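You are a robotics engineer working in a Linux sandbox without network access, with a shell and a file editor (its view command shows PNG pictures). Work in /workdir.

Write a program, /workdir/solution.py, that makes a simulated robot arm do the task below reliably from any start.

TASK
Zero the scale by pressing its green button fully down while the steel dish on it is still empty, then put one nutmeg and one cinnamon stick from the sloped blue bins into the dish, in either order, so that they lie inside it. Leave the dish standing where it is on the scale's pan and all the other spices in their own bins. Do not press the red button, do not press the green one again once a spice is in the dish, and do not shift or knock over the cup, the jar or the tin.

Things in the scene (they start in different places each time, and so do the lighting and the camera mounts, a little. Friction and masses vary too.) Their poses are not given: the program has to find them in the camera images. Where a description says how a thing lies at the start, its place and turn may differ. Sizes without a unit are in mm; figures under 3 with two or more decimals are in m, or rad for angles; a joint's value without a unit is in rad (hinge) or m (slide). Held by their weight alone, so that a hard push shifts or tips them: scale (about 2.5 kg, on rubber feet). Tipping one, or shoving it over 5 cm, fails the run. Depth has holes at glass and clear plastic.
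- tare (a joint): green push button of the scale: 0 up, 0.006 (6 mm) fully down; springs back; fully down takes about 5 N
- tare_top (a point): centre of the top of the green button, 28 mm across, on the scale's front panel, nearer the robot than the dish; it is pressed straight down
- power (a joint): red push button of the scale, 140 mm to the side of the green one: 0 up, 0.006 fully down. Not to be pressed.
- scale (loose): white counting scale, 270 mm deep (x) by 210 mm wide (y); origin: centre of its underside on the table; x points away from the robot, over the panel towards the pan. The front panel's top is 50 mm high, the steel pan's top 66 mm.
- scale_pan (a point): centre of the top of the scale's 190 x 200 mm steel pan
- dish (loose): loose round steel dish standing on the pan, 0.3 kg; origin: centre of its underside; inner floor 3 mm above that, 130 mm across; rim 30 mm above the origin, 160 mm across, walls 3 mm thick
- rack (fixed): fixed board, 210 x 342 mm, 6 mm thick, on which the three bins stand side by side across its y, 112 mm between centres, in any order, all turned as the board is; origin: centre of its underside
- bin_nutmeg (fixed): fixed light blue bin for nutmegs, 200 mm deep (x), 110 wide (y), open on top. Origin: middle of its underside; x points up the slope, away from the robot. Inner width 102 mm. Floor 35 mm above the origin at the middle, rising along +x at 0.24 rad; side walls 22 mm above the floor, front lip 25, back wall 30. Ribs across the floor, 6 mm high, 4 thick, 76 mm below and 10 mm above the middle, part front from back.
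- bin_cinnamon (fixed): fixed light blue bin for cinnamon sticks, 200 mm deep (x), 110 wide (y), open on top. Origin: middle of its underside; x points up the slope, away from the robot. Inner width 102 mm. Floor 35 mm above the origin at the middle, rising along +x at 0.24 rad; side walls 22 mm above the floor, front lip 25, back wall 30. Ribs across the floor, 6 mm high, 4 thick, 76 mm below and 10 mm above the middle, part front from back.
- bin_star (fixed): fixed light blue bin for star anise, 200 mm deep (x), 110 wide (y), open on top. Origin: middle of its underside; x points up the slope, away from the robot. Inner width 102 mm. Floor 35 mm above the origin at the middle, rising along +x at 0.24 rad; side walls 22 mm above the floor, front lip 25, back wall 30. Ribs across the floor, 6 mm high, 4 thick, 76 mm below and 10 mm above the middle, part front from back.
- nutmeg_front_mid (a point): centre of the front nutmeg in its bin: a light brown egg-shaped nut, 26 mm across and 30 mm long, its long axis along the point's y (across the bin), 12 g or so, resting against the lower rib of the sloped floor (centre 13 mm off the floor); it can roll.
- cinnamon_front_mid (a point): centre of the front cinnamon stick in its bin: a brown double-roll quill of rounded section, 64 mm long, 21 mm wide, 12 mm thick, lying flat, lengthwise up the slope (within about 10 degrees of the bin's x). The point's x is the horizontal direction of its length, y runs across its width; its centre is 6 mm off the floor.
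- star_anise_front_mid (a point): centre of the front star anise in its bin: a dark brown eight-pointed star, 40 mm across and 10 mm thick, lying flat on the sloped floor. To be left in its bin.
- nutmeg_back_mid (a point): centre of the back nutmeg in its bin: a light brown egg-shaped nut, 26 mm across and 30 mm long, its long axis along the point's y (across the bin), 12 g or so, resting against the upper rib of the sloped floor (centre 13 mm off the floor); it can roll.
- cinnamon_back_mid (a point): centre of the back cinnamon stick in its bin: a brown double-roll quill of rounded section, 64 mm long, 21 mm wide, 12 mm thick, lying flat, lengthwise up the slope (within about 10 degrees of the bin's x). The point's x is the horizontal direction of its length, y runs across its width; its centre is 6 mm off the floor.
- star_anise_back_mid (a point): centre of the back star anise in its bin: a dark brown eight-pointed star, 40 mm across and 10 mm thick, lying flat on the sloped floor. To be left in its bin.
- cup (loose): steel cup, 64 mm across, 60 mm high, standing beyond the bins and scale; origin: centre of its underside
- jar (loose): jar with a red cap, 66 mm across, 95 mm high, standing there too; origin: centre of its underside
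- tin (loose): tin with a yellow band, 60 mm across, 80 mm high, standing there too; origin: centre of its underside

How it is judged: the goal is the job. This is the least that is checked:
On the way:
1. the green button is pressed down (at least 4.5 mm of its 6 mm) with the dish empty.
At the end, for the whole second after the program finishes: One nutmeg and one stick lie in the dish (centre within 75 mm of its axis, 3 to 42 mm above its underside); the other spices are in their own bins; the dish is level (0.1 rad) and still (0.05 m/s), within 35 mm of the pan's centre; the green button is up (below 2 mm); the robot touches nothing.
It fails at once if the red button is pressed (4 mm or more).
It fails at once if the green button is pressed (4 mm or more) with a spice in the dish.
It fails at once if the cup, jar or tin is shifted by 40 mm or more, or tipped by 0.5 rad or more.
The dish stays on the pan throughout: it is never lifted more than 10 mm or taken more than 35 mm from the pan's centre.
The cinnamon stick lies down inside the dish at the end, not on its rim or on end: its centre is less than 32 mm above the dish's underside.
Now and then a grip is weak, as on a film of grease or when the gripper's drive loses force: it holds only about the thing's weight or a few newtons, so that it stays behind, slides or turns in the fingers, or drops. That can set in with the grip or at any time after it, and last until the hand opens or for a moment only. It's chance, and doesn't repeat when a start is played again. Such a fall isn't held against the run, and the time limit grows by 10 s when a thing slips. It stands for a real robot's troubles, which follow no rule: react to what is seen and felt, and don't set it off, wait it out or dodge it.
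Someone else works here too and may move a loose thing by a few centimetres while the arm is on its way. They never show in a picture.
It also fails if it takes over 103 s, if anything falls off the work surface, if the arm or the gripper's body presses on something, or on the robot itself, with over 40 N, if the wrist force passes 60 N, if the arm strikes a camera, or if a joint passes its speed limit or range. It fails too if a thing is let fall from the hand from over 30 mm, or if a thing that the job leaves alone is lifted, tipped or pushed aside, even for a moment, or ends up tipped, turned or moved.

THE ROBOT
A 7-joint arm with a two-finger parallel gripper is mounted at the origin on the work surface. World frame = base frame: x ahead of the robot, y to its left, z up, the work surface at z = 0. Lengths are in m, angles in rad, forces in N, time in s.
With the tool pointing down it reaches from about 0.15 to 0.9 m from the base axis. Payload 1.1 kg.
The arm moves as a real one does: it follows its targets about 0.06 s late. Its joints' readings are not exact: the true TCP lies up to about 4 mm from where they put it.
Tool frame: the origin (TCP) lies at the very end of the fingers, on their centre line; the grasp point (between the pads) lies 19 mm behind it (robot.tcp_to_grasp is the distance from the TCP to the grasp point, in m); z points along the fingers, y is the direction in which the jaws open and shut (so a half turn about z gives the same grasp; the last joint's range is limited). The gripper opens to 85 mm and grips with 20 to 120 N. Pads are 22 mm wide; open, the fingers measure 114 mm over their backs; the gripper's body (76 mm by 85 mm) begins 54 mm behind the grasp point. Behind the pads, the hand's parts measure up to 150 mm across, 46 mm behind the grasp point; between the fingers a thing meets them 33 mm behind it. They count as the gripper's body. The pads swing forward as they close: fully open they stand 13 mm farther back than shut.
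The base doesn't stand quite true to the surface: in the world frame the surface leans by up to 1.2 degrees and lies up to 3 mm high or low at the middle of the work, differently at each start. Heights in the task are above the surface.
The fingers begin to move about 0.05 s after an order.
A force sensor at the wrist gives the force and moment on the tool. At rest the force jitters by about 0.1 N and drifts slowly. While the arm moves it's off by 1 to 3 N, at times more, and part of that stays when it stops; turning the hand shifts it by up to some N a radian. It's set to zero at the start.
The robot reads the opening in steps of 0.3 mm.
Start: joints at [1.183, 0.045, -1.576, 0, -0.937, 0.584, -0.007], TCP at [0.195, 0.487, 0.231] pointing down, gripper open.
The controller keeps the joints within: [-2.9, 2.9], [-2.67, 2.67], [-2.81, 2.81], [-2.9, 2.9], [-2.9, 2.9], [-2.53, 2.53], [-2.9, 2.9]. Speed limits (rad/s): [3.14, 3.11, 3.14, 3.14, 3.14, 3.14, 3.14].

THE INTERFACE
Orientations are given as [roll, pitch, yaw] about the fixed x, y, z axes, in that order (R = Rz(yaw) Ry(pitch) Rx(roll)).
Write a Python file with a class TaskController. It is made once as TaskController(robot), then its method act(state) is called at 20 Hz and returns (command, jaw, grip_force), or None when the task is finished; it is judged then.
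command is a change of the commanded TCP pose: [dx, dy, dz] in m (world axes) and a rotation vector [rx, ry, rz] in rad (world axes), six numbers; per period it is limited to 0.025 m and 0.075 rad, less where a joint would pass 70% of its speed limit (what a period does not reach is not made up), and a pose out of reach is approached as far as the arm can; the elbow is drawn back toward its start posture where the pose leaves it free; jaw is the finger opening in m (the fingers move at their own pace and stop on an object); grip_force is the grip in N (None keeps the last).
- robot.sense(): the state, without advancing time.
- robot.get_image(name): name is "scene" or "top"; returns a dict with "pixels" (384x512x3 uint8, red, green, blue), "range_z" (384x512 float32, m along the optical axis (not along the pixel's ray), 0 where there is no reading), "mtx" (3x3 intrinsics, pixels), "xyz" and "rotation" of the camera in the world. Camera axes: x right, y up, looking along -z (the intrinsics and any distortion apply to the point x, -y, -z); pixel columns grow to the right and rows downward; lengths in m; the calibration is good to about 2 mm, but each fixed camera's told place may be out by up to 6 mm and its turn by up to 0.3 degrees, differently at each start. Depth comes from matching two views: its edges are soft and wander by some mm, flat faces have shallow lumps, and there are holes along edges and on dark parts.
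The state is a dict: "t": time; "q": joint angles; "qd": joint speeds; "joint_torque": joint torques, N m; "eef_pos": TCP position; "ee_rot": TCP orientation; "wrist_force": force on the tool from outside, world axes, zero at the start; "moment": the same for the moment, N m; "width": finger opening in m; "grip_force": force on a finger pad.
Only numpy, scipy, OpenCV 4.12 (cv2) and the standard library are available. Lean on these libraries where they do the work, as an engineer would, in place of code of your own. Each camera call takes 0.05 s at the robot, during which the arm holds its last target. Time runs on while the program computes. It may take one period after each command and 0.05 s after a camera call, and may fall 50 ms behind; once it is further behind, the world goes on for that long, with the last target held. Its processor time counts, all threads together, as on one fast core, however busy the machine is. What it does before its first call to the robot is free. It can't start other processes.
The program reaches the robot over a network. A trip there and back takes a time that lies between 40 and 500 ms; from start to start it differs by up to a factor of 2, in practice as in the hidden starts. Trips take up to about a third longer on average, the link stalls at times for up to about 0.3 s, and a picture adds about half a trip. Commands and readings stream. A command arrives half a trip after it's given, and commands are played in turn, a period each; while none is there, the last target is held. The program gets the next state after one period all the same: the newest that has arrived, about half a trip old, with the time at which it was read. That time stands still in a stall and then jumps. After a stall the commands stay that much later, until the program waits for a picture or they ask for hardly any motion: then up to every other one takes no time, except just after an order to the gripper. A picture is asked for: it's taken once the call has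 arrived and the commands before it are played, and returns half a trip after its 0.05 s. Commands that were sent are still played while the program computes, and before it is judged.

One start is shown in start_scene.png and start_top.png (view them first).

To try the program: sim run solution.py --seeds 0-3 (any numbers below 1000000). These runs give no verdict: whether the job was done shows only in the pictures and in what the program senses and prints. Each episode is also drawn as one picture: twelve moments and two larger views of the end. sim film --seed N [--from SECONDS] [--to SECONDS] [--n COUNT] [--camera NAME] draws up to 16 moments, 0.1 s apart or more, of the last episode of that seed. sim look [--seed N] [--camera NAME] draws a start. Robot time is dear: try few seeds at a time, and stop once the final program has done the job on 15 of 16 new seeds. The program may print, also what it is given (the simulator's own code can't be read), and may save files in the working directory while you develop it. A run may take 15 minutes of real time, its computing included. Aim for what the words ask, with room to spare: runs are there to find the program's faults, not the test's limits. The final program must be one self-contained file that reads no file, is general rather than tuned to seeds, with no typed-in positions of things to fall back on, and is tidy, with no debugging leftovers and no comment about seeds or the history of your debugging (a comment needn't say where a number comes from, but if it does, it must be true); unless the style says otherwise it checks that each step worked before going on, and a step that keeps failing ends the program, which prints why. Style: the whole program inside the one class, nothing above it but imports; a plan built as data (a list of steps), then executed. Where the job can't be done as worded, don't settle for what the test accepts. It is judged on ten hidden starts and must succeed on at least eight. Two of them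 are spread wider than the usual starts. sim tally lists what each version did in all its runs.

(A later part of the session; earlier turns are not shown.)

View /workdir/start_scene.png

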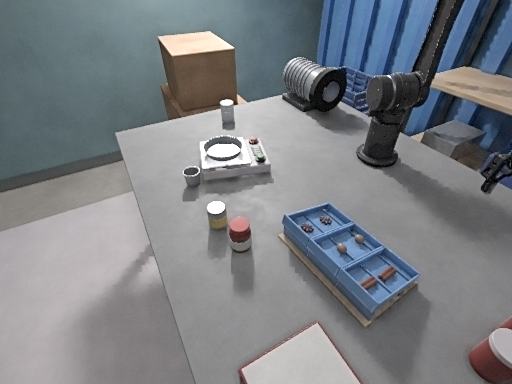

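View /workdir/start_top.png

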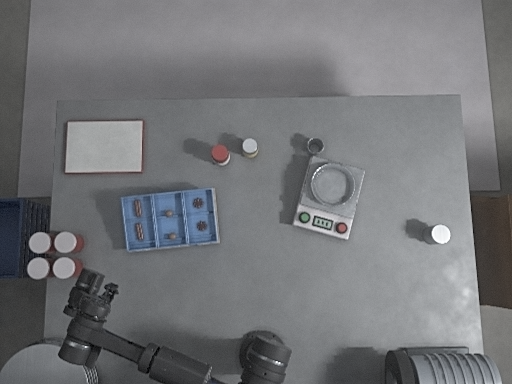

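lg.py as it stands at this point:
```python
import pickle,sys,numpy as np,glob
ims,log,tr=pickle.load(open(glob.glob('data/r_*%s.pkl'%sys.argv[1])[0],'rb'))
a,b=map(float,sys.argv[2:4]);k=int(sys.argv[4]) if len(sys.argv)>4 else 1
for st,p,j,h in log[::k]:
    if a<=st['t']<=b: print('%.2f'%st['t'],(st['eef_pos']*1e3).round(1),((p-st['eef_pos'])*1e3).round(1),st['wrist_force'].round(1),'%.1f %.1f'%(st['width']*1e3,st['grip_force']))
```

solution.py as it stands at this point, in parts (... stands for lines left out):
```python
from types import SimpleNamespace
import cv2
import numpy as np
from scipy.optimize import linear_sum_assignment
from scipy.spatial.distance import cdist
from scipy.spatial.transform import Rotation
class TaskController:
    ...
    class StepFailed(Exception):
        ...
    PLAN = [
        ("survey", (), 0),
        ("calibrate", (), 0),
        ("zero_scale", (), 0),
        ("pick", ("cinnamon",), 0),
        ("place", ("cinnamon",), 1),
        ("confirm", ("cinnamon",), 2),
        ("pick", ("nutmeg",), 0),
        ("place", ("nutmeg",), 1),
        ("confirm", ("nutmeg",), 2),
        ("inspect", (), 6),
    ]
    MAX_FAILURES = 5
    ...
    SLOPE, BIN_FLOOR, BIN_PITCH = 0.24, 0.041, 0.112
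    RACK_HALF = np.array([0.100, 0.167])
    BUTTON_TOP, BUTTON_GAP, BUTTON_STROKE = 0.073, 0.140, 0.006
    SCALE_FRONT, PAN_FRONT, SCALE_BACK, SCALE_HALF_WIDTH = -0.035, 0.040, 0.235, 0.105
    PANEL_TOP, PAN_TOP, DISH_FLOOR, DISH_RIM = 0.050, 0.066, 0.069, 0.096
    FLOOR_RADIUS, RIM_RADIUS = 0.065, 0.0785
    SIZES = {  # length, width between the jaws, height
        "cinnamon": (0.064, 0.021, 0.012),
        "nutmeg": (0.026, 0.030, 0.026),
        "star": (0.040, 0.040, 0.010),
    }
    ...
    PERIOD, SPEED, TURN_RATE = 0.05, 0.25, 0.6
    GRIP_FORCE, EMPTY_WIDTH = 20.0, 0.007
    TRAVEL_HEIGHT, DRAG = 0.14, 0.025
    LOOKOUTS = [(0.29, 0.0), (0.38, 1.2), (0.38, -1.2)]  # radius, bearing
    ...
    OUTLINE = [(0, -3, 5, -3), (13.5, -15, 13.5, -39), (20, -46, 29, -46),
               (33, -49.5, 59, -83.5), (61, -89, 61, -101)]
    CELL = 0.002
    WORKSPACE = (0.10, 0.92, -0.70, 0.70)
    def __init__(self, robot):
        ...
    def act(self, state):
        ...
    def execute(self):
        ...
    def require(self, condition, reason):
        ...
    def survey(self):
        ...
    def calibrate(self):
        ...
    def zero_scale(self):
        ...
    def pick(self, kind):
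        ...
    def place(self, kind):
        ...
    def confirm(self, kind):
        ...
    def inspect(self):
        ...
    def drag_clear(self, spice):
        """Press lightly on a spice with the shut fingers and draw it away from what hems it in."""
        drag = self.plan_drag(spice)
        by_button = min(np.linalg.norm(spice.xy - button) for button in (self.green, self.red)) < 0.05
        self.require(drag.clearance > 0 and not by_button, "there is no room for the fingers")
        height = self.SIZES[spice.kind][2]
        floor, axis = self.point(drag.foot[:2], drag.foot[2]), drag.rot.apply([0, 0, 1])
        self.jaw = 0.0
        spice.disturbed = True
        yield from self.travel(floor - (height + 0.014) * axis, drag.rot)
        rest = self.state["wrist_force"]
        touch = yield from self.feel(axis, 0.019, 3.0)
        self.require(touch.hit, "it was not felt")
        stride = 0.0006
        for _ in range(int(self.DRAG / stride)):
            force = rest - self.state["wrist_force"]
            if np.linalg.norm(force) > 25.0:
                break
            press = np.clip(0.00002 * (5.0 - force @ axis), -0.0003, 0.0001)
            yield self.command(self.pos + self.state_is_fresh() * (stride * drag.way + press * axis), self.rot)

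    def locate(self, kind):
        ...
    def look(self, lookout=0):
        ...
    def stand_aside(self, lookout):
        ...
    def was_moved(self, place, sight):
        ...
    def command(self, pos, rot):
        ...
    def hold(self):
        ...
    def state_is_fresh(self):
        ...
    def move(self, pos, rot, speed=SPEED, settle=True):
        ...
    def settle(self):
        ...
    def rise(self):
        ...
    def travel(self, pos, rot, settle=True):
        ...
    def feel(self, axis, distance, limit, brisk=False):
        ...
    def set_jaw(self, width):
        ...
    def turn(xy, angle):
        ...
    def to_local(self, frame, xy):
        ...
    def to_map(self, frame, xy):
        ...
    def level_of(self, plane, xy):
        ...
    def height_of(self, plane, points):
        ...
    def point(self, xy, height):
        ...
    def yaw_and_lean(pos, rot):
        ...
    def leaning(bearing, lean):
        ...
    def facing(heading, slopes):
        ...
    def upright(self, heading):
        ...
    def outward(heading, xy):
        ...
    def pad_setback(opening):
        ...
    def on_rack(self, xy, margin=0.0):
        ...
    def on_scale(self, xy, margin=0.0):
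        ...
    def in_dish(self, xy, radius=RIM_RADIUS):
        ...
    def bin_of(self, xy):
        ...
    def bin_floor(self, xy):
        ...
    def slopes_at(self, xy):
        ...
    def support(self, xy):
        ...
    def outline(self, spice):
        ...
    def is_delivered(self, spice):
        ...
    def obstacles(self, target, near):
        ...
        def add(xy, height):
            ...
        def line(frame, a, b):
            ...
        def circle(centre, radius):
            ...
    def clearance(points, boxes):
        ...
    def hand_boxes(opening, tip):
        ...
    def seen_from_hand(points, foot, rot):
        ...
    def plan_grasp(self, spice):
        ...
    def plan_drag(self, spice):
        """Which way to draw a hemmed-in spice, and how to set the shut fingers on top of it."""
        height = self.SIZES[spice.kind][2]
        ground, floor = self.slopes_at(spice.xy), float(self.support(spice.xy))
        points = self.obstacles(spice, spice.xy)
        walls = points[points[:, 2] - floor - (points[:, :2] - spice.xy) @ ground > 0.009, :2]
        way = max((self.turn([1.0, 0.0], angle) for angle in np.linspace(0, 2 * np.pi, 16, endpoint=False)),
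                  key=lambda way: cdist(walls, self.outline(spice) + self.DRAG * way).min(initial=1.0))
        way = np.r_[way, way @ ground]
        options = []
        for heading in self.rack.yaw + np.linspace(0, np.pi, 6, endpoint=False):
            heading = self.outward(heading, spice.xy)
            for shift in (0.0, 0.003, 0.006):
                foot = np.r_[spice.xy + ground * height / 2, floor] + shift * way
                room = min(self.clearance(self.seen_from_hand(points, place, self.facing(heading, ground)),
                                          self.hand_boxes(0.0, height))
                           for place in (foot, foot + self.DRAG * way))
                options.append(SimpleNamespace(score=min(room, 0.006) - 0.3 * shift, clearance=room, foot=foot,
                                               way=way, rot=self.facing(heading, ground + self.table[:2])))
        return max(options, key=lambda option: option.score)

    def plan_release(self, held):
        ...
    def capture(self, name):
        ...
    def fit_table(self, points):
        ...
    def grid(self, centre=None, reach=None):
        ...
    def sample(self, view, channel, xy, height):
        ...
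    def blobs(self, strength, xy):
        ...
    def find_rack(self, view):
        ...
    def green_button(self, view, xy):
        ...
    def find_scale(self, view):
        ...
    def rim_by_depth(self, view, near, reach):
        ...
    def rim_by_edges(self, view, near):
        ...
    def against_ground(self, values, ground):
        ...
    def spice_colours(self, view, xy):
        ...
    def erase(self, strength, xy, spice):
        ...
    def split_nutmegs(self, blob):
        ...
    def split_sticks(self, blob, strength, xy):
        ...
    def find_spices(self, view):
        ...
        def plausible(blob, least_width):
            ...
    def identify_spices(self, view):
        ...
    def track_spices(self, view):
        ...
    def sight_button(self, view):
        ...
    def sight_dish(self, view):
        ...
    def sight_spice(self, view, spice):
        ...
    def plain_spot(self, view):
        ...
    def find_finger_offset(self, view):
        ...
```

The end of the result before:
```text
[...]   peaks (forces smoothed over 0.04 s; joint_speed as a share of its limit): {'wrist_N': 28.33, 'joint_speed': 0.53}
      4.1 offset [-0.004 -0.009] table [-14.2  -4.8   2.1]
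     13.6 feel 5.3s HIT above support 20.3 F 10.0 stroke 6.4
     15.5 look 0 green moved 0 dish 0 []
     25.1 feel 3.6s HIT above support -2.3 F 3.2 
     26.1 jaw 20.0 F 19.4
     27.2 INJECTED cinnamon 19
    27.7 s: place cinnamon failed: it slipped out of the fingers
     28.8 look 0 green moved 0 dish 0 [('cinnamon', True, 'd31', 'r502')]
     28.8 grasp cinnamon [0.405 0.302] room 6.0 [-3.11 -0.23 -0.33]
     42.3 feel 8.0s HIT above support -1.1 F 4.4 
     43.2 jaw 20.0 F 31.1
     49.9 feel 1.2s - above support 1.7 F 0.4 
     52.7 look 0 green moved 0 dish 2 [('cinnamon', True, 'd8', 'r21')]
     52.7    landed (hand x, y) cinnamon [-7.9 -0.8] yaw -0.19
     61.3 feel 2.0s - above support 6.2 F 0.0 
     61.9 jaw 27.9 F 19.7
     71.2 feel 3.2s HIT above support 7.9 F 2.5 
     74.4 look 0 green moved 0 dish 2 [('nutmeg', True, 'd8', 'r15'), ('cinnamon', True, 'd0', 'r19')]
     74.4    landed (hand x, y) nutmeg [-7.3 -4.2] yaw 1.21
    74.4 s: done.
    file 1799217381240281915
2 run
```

```bash
cd /workdir; python3 lg.py 1653 52.2 55.2 4; echo; python3 lg.py 8272 36.1 39 4; python3 - <<'E'
import pickle,glob,numpy as np,cv2
from scipy.spatial.transform import Rotation as Ro
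rows=[]
for f,t,p in (('1653',44,(.375,-.302,.03)),('8272',29,(.433,-.081,.03))):
    ims,log,tr=pickle.load(open(glob.glob('data/r_*%s.pkl'%f)[0],'rb'));T=[]
    for st,n,im in [i for i in ims if i[0]['t']>t and i[1]=='top'][:3]:
        q=(np.array(p)-im['xyz'])@Ro.from_euler('xyz',im['rotation']).as_matrix();K=im['mtx']
        uv=np.array([K[0,2]+K[0,0]*q[0]/-q[2],K[1,2]+K[1,1]*q[1]/q[2]])
        T.append(cv2.warpAffine(im['pixels'][...,::-1].copy(),np.array([[8,0,200-8*uv[0]],[0,8,200-8*uv[1]]]),(400,400),flags=cv2.INTER_CUBIC))
    rows.append(np.hstack(T))
cv2.imwrite('pics/sh.png',np.vstack(rows))
E
```

View /workdir/pics/sh.png

```text
52.32 [ 367.7 -304.5   54.4] [-0.1 -0.2 -1.3] [-0.2  1.9  2.2] 0.0 1.3
52.52 [ 367.8 -304.7   54.1] [1.1 0.6 1. ] [-1.1  1.9  4. ] 0.0 2.4
52.72 [ 368.8 -303.6   54.2] [2.3 0.5 1.6] [-4.1  1.  10.3] 0.0 5.8
52.92 [ 370.8 -302.4   54.8] [2.3 0.2 2.5] [-6.9  0.3 15.7] 0.0 8.8
53.12 [ 373.6 -301.8   56.3] [1.5 0.6 2.4] [-5.   0.9 14.3] -0.0 7.7
53.32 [ 376.1 -301.    57.5] [1.  0.6 2.3] [-3.2  0.7 11.9] -0.0 6.4
53.51 [ 378.2 -299.9   58.6] [1.  0.5 2.3] [-1.9  1.3  9.6] -0.0 5.0
53.72 [ 380.5 -298.8   59.6] [0.9 0.3 2. ] [-0.9  1.3  6.9] 0.0 3.5
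53.92 [ 382.6 -297.5   60.6] [ 1.  -0.   1.5] [0.4 1.5 3.5] 0.0 2.2
54.12 [ 383.8 -296.3   61.7] [ 2.1 -0.4  0.6] [1.3 2.1 0.4] 0.0 0.2
54.32 [ 386.1 -295.9   62.5] [ 2.1  0.2 -0.1] [ 1.3  2.4 -0.5] 0.0 0.0
54.52 [ 388.3 -295.1   62.9] [-0.3 -0.1  5.5] [ 1.4  2.2 -0.2] 0.0 0.0
54.72 [ 387.7 -292.9   65.4] [-7.8 -1.5 37.3] [ 2.   2.7 -1.3] 0.0 0.0
54.91 [ 381.  -292.2   98. ] [-9.1 -1.5 38.8] [ 1.8  0.9 -1.2] 0.0 0.0
55.12 [ 373.4 -293.   137. ] [-4.3  4.4  6.3] [ 1.5  2.1 -0.1] 0.0 0.0

36.12 [431.7 -75.8  44.8] [ 0.3 -0.9 -2.1] [ 3.5 -1.7  1.2] 0.0 0.4
36.34 [431.9 -75.9  43.9] [ 0.8 -1.3  0.6] [-0.4 -1.6 11.1] -0.0 5.5
36.53 [431.9 -75.9  43.8] [ 2.9 -2.2  1.9] [-0.8 -1.9 12.5] -0.0 6.2
36.74 [432.4 -76.   43.9] [ 4.5 -3.   2.8] [-1.2 -1.3 10.1] -0.0 5.1
36.93 [434.  -76.2  44.5] [ 5.  -3.7  3. ] [ 1.  -1.4  5.6] -0.0 2.6
37.12 [436.6 -76.9  45.8] [ 4.7 -3.9  2. ] [ 4.  -1.1  1. ] 0.0 0.0
37.34 [440.3 -79.1  47.8] [ 3.3 -2.7  0.1] [ 4.  -1.9  0.8] 0.0 0.0
37.53 [442.7 -80.4  48.4] [ 3.2 -2.3 -0.3] [ 3.5 -1.2  0.4] 0.0 0.0
37.73 [445.1 -81.4  48.7] [ 3.2 -2.2 -0.4] [ 3.8 -1.2  0.8] 0.0 0.0
37.94 [447.5 -82.4  48.9] [ 3.  -2.1 -0.5] [ 3.6 -1.4  0.5] 0.0 0.0
38.14 [449.8 -83.3  49. ] [ 3.  -2.1 -0.5] [ 3.9 -1.1  0.8] 0.0 0.0
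38.33 [452.  -84.2  49.2] [ 2.1 -1.9  1.1] [ 4.  -1.7  0.8] 0.0 0.0
38.54 [454.4 -85.2  49.4] [-7.8 -0.7 30.5] [ 3.8 -1.4  0.3] 0.0 0.0
38.74 [448.8 -84.1  62.6] [-13.   -1.2  59.2] [ 3.1 -1.6 -0.3] 0.0 0.0
38.94 [440.4 -83.  106.1] [-10.1  -2.1  37. ] [ 4.9 -2.7  1.2] 0.0 0.0
```

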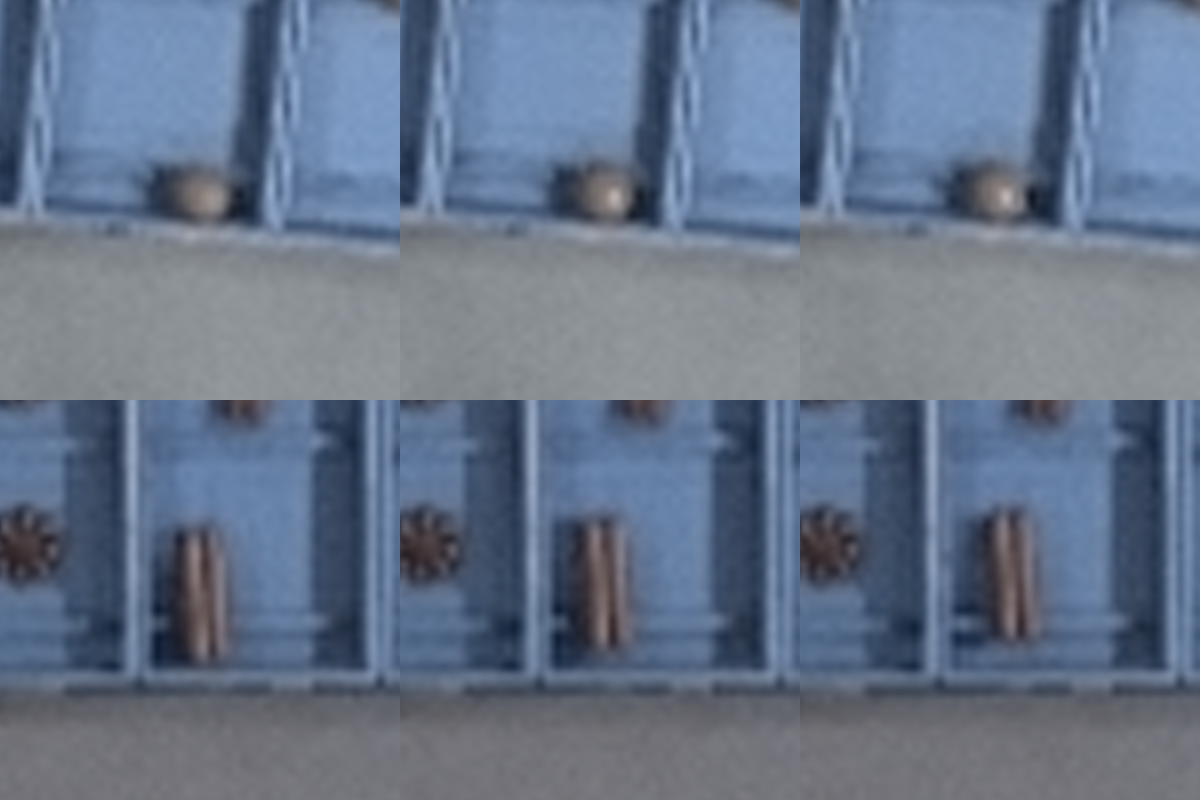

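```bash
cd /workdir; python3 - <<'E'
s=open('solution.py').read()
def rep(a,b):
    global s
    assert a in s,a
    s=s.replace(a,b)
def between(a,b,new):
    global s
    i=s.index(a);j=s.index(b,i);s=s[:i]+new+s[j:]
between("        way = max((self.turn","        way = np.r_[way",'''        angles = np.linspace(0, 2 * np.pi, 16, endpoint=False)
        if ground.any():  # in a bin, keep level unless a stick lies across the slope
            lies_across = spice.kind == "cinnamon" and abs(np.sin(spice.yaw - self.rack.yaw)) > 0.7
            angles = self.rack.yaw + np.array([0, np.pi]) + (0 if lies_across else np.pi / 2)
        way = min((self.turn([1.0, 0.0], angle) for angle in angles),
                  key=lambda way: np.exp(-cdist(walls, self.outline(spice) + self.DRAG * way) / 0.008).sum())
''')
rep("stride = 0.0006","stride = 0.0005")
rep("np.clip(0.00002 * (5.0 - force @ axis), -0.0003, 0.0001)","np.clip(0.00002 * (9.0 - force @ axis), -0.0002, 0.00016)")
rep("np.linalg.norm(force) > 25.0","np.linalg.norm(force) > 30.0")
open('solution.py','w').write(s)
E
python3 mkdbg.py inj.py; sim run dbg.py --seeds 13,20,22,23 | grep -vE "printed|drawn|held w|landed \("
```

```text
seed 13: ran (83.55 s, 0.9 s of it while the program computed)
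  peaks (forces smoothed over 0.04 s; joint_speed as a share of its limit): {'wrist_N': 13.49, 'joint_speed': 0.51}
      3.5 offset [-0.004 -0.003] table [-8.3  4.8  1.6]
     12.5 feel 5.1s HIT above support 18.5 F 9.0 stroke 6.2
     14.8 look 0 green moved 0 dish 0 []
     23.0 feel 3.1s HIT above support -3.3 F 3.3 
     24.0 jaw 20.0 F 20.2
     33.1 feel 3.7s HIT above support 0.9 F 2.1 
     35.6 look 0 green moved 0 dish 0 [('cinnamon', True, 'd2', 'r20')]
     42.7 feel 1.6s - above support 6.3 F 0.8 
     43.2 jaw 27.9 F 19.6
     44.8 INJECTED nutmeg 29
    45.3 s: place nutmeg failed: it slipped out of the fingers
     46.5 look 0 green moved 0 dish 0 [('nutmeg', True, 'd89', 'r527'), ('cinnamon', True, 'd0', 'r20')]
     46.5 grasp nutmeg [ 0.375 -0.302] room -1.5 [-3.14 -0.23 -0.11]
     54.0 feel 4.0s HIT above support 30.5 F 3.0 
     58.3 look 0 green moved 0 dish 0 [('nutmeg', True, 'd11', 'r517'), ('cinnamon', True, 'd0', 'r20')]
     58.3 grasp nutmeg [ 0.377 -0.29 ] room 4.9 [-3.14 -0.23 -0.11]
     68.2 feel 5.4s - above support 6.4 F 0.6 
     68.7 jaw 24.1 F 19.6
     78.6 feel 4.3s - above support 5.2 F 0.5 
     81.6 look 0 green moved 0 dish 0 [('nutmeg', True, 'd5', 'r25'), ('cinnamon', True, 'd0', 'r21')]
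    81.6 s: done.
    file 1799217686605266702
seed 20: ran (84.39 s, 0.88 s of it while the program computed)
  peaks (forces smoothed over 0.04 s; joint_speed as a share of its limit): {'wrist_N': 21.16, 'joint_speed': 0.71}
      5.8 offset [0.001 0.004] table [ 12.2 -15.2   1.8]
     15.6 feel 3.8s HIT above support 17.7 F 9.2 stroke 6.5
     17.8 look 0 green moved 0 dish 0 []
     26.8 feel 4.1s HIT above support -4.0 F 4.4 
     27.7 jaw 20.0 F 20.7
     28.9 INJECTED cinnamon 18
    29.3 s: place cinnamon failed: it slipped out of the fingers
     30.4 look 0 green moved 0 dish 2 [('cinnamon', True, 'd37', 'r358')]
     30.4 grasp cinnamon [ 0.433 -0.081] room 0.0 [ 3.11 -0.25  0.08]
     37.6 feel 3.5s HIT above support 15.7 F 3.6 
     41.5 look 0 green moved 0 dish 0 [('cinnamon', True, 'd23', 'r381')]
     41.5 grasp cinnamon [ 0.432 -0.104] room 11.0 [ 3.11 -0.25  0.08]
     45.0 moved? True 7.253924838645715 2
    45.0 s: pick cinnamon failed: it was moved
     46.7 look 0 green moved 0 dish 0 [('cinnamon', True, 'd0', 'r381')]
     46.7 grasp cinnamon [ 0.432 -0.104] room 11.0 [ 3.11 -0.25  0.08]
     55.3 feel 4.2s HIT above support -4.1 F 7.1 
     56.2 jaw 20.0 F 21.2
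     62.3 feel 1.6s HIT above support 1.7 F 2.8 
     64.8 look 0 green moved 0 dish 2 [('cinnamon', True, 'd11', 'r24')]
     72.9 feel 2.0s - above support 6.4 F 0.0 
     73.5 jaw 27.9 F 19.6
     79.6 feel 0.9s HIT above support 9.3 F 3.2 
     82.3 look 0 green moved 0 dish 2 [('nutmeg', True, 'd6', 'r23'), ('cinnamon', True, 'd0', 'r24')]
    82.3 s: done.
    file 1799217686619169948
seed 22: ran (46.52 s, 0.5 s of it while the program computed)
  peaks (forces smoothed over 0.04 s; joint_speed as a share of its limit): {'wrist_N': 16.82, 'joint_speed': 0.42}
      4.5 offset [0.002 0.   ] table [-8.5 -4.5  0.3]
     13.6 feel 4.9s HIT above support 17.4 F 9.1 stroke 6.4
     15.7 look 0 green moved 0 dish 0 []
     22.9 feel 1.8s HIT above support -1.6 F 3.4 
     23.9 jaw 20.0 F 20.8
     29.8 feel 1.3s HIT above support 2.1 F 4.3 
     32.3 look 0 green moved 0 dish 0 [('cinnamon', True, 'd3', 'r22')]
     39.5 feel 1.9s - above support 6.4 F -0.1 
     40.1 jaw 27.9 F 19.6
     42.1 INJECTED nutmeg 35
    42.7 s: place nutmeg failed: it slipped out of the fingers
     44.3 look 0 green moved 0 dish 0 [('nutmeg', True, 'd208', 'r57'), ('cinnamon', True, 'd11', 'r20')]
    44.3 s: done.
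    file 1799217686607335336
seed 23: ran (73.86 s, 0.71 s of it while the program computed)
  peaks (forces smoothed over 0.04 s; joint_speed as a share of its limit): {'wrist_N': 13.28, 'joint_speed': 0.38}
      3.3 offset [0.001 0.003] table [  6.5 -10.3   0.4]
      9.9 feel 2.5s HIT above support 20.6 F 10.1 stroke 6.5
     12.0 look 0 green moved 0 dish 2 []
     18.8 feel 1.9s HIT above support -1.6 F 6.5 
     19.7 jaw 20.0 F 19.9
     20.8 INJECTED cinnamon 17
    21.2 s: place cinnamon failed: it slipped out of the fingers
     22.6 look 0 green moved 0 dish 0 [('cinnamon', True, 'd32', 'r457')]
     22.6 grasp cinnamon [0.601 0.159] room -3.6 [-3.12 -0.25 -0.29]
     31.1 feel 3.9s HIT above support 12.6 F 5.1 
     36.7 look 0 green moved 0 dish 2 [('cinnamon', True, 'd21', 'r477')]
     36.7 grasp cinnamon [0.606 0.18 ] room 7.0 [-3.11 -0.25 -0.34]
     44.5 feel 2.9s HIT above support -1.6 F 5.8 
     45.5 jaw 20.0 F 20.0
     51.8 feel 1.1s HIT above support 1.6 F 4.2 
     54.7 look 0 green moved 0 dish 0 [('cinnamon', True, 'd3', 'r21')]
     60.9 feel 1.8s - above support 6.4 F -0.1 
     61.4 jaw 27.9 F 19.6
     67.9 feel 1.2s HIT above support 7.4 F 2.8 
     72.0 look 0 green moved 0 dish 0 [('nutmeg', True, 'd4', 'r24'), ('cinnamon', True, 'd0', 'r21')]
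    72.0 s: done.
    file 1799217686604616583
4 run
```

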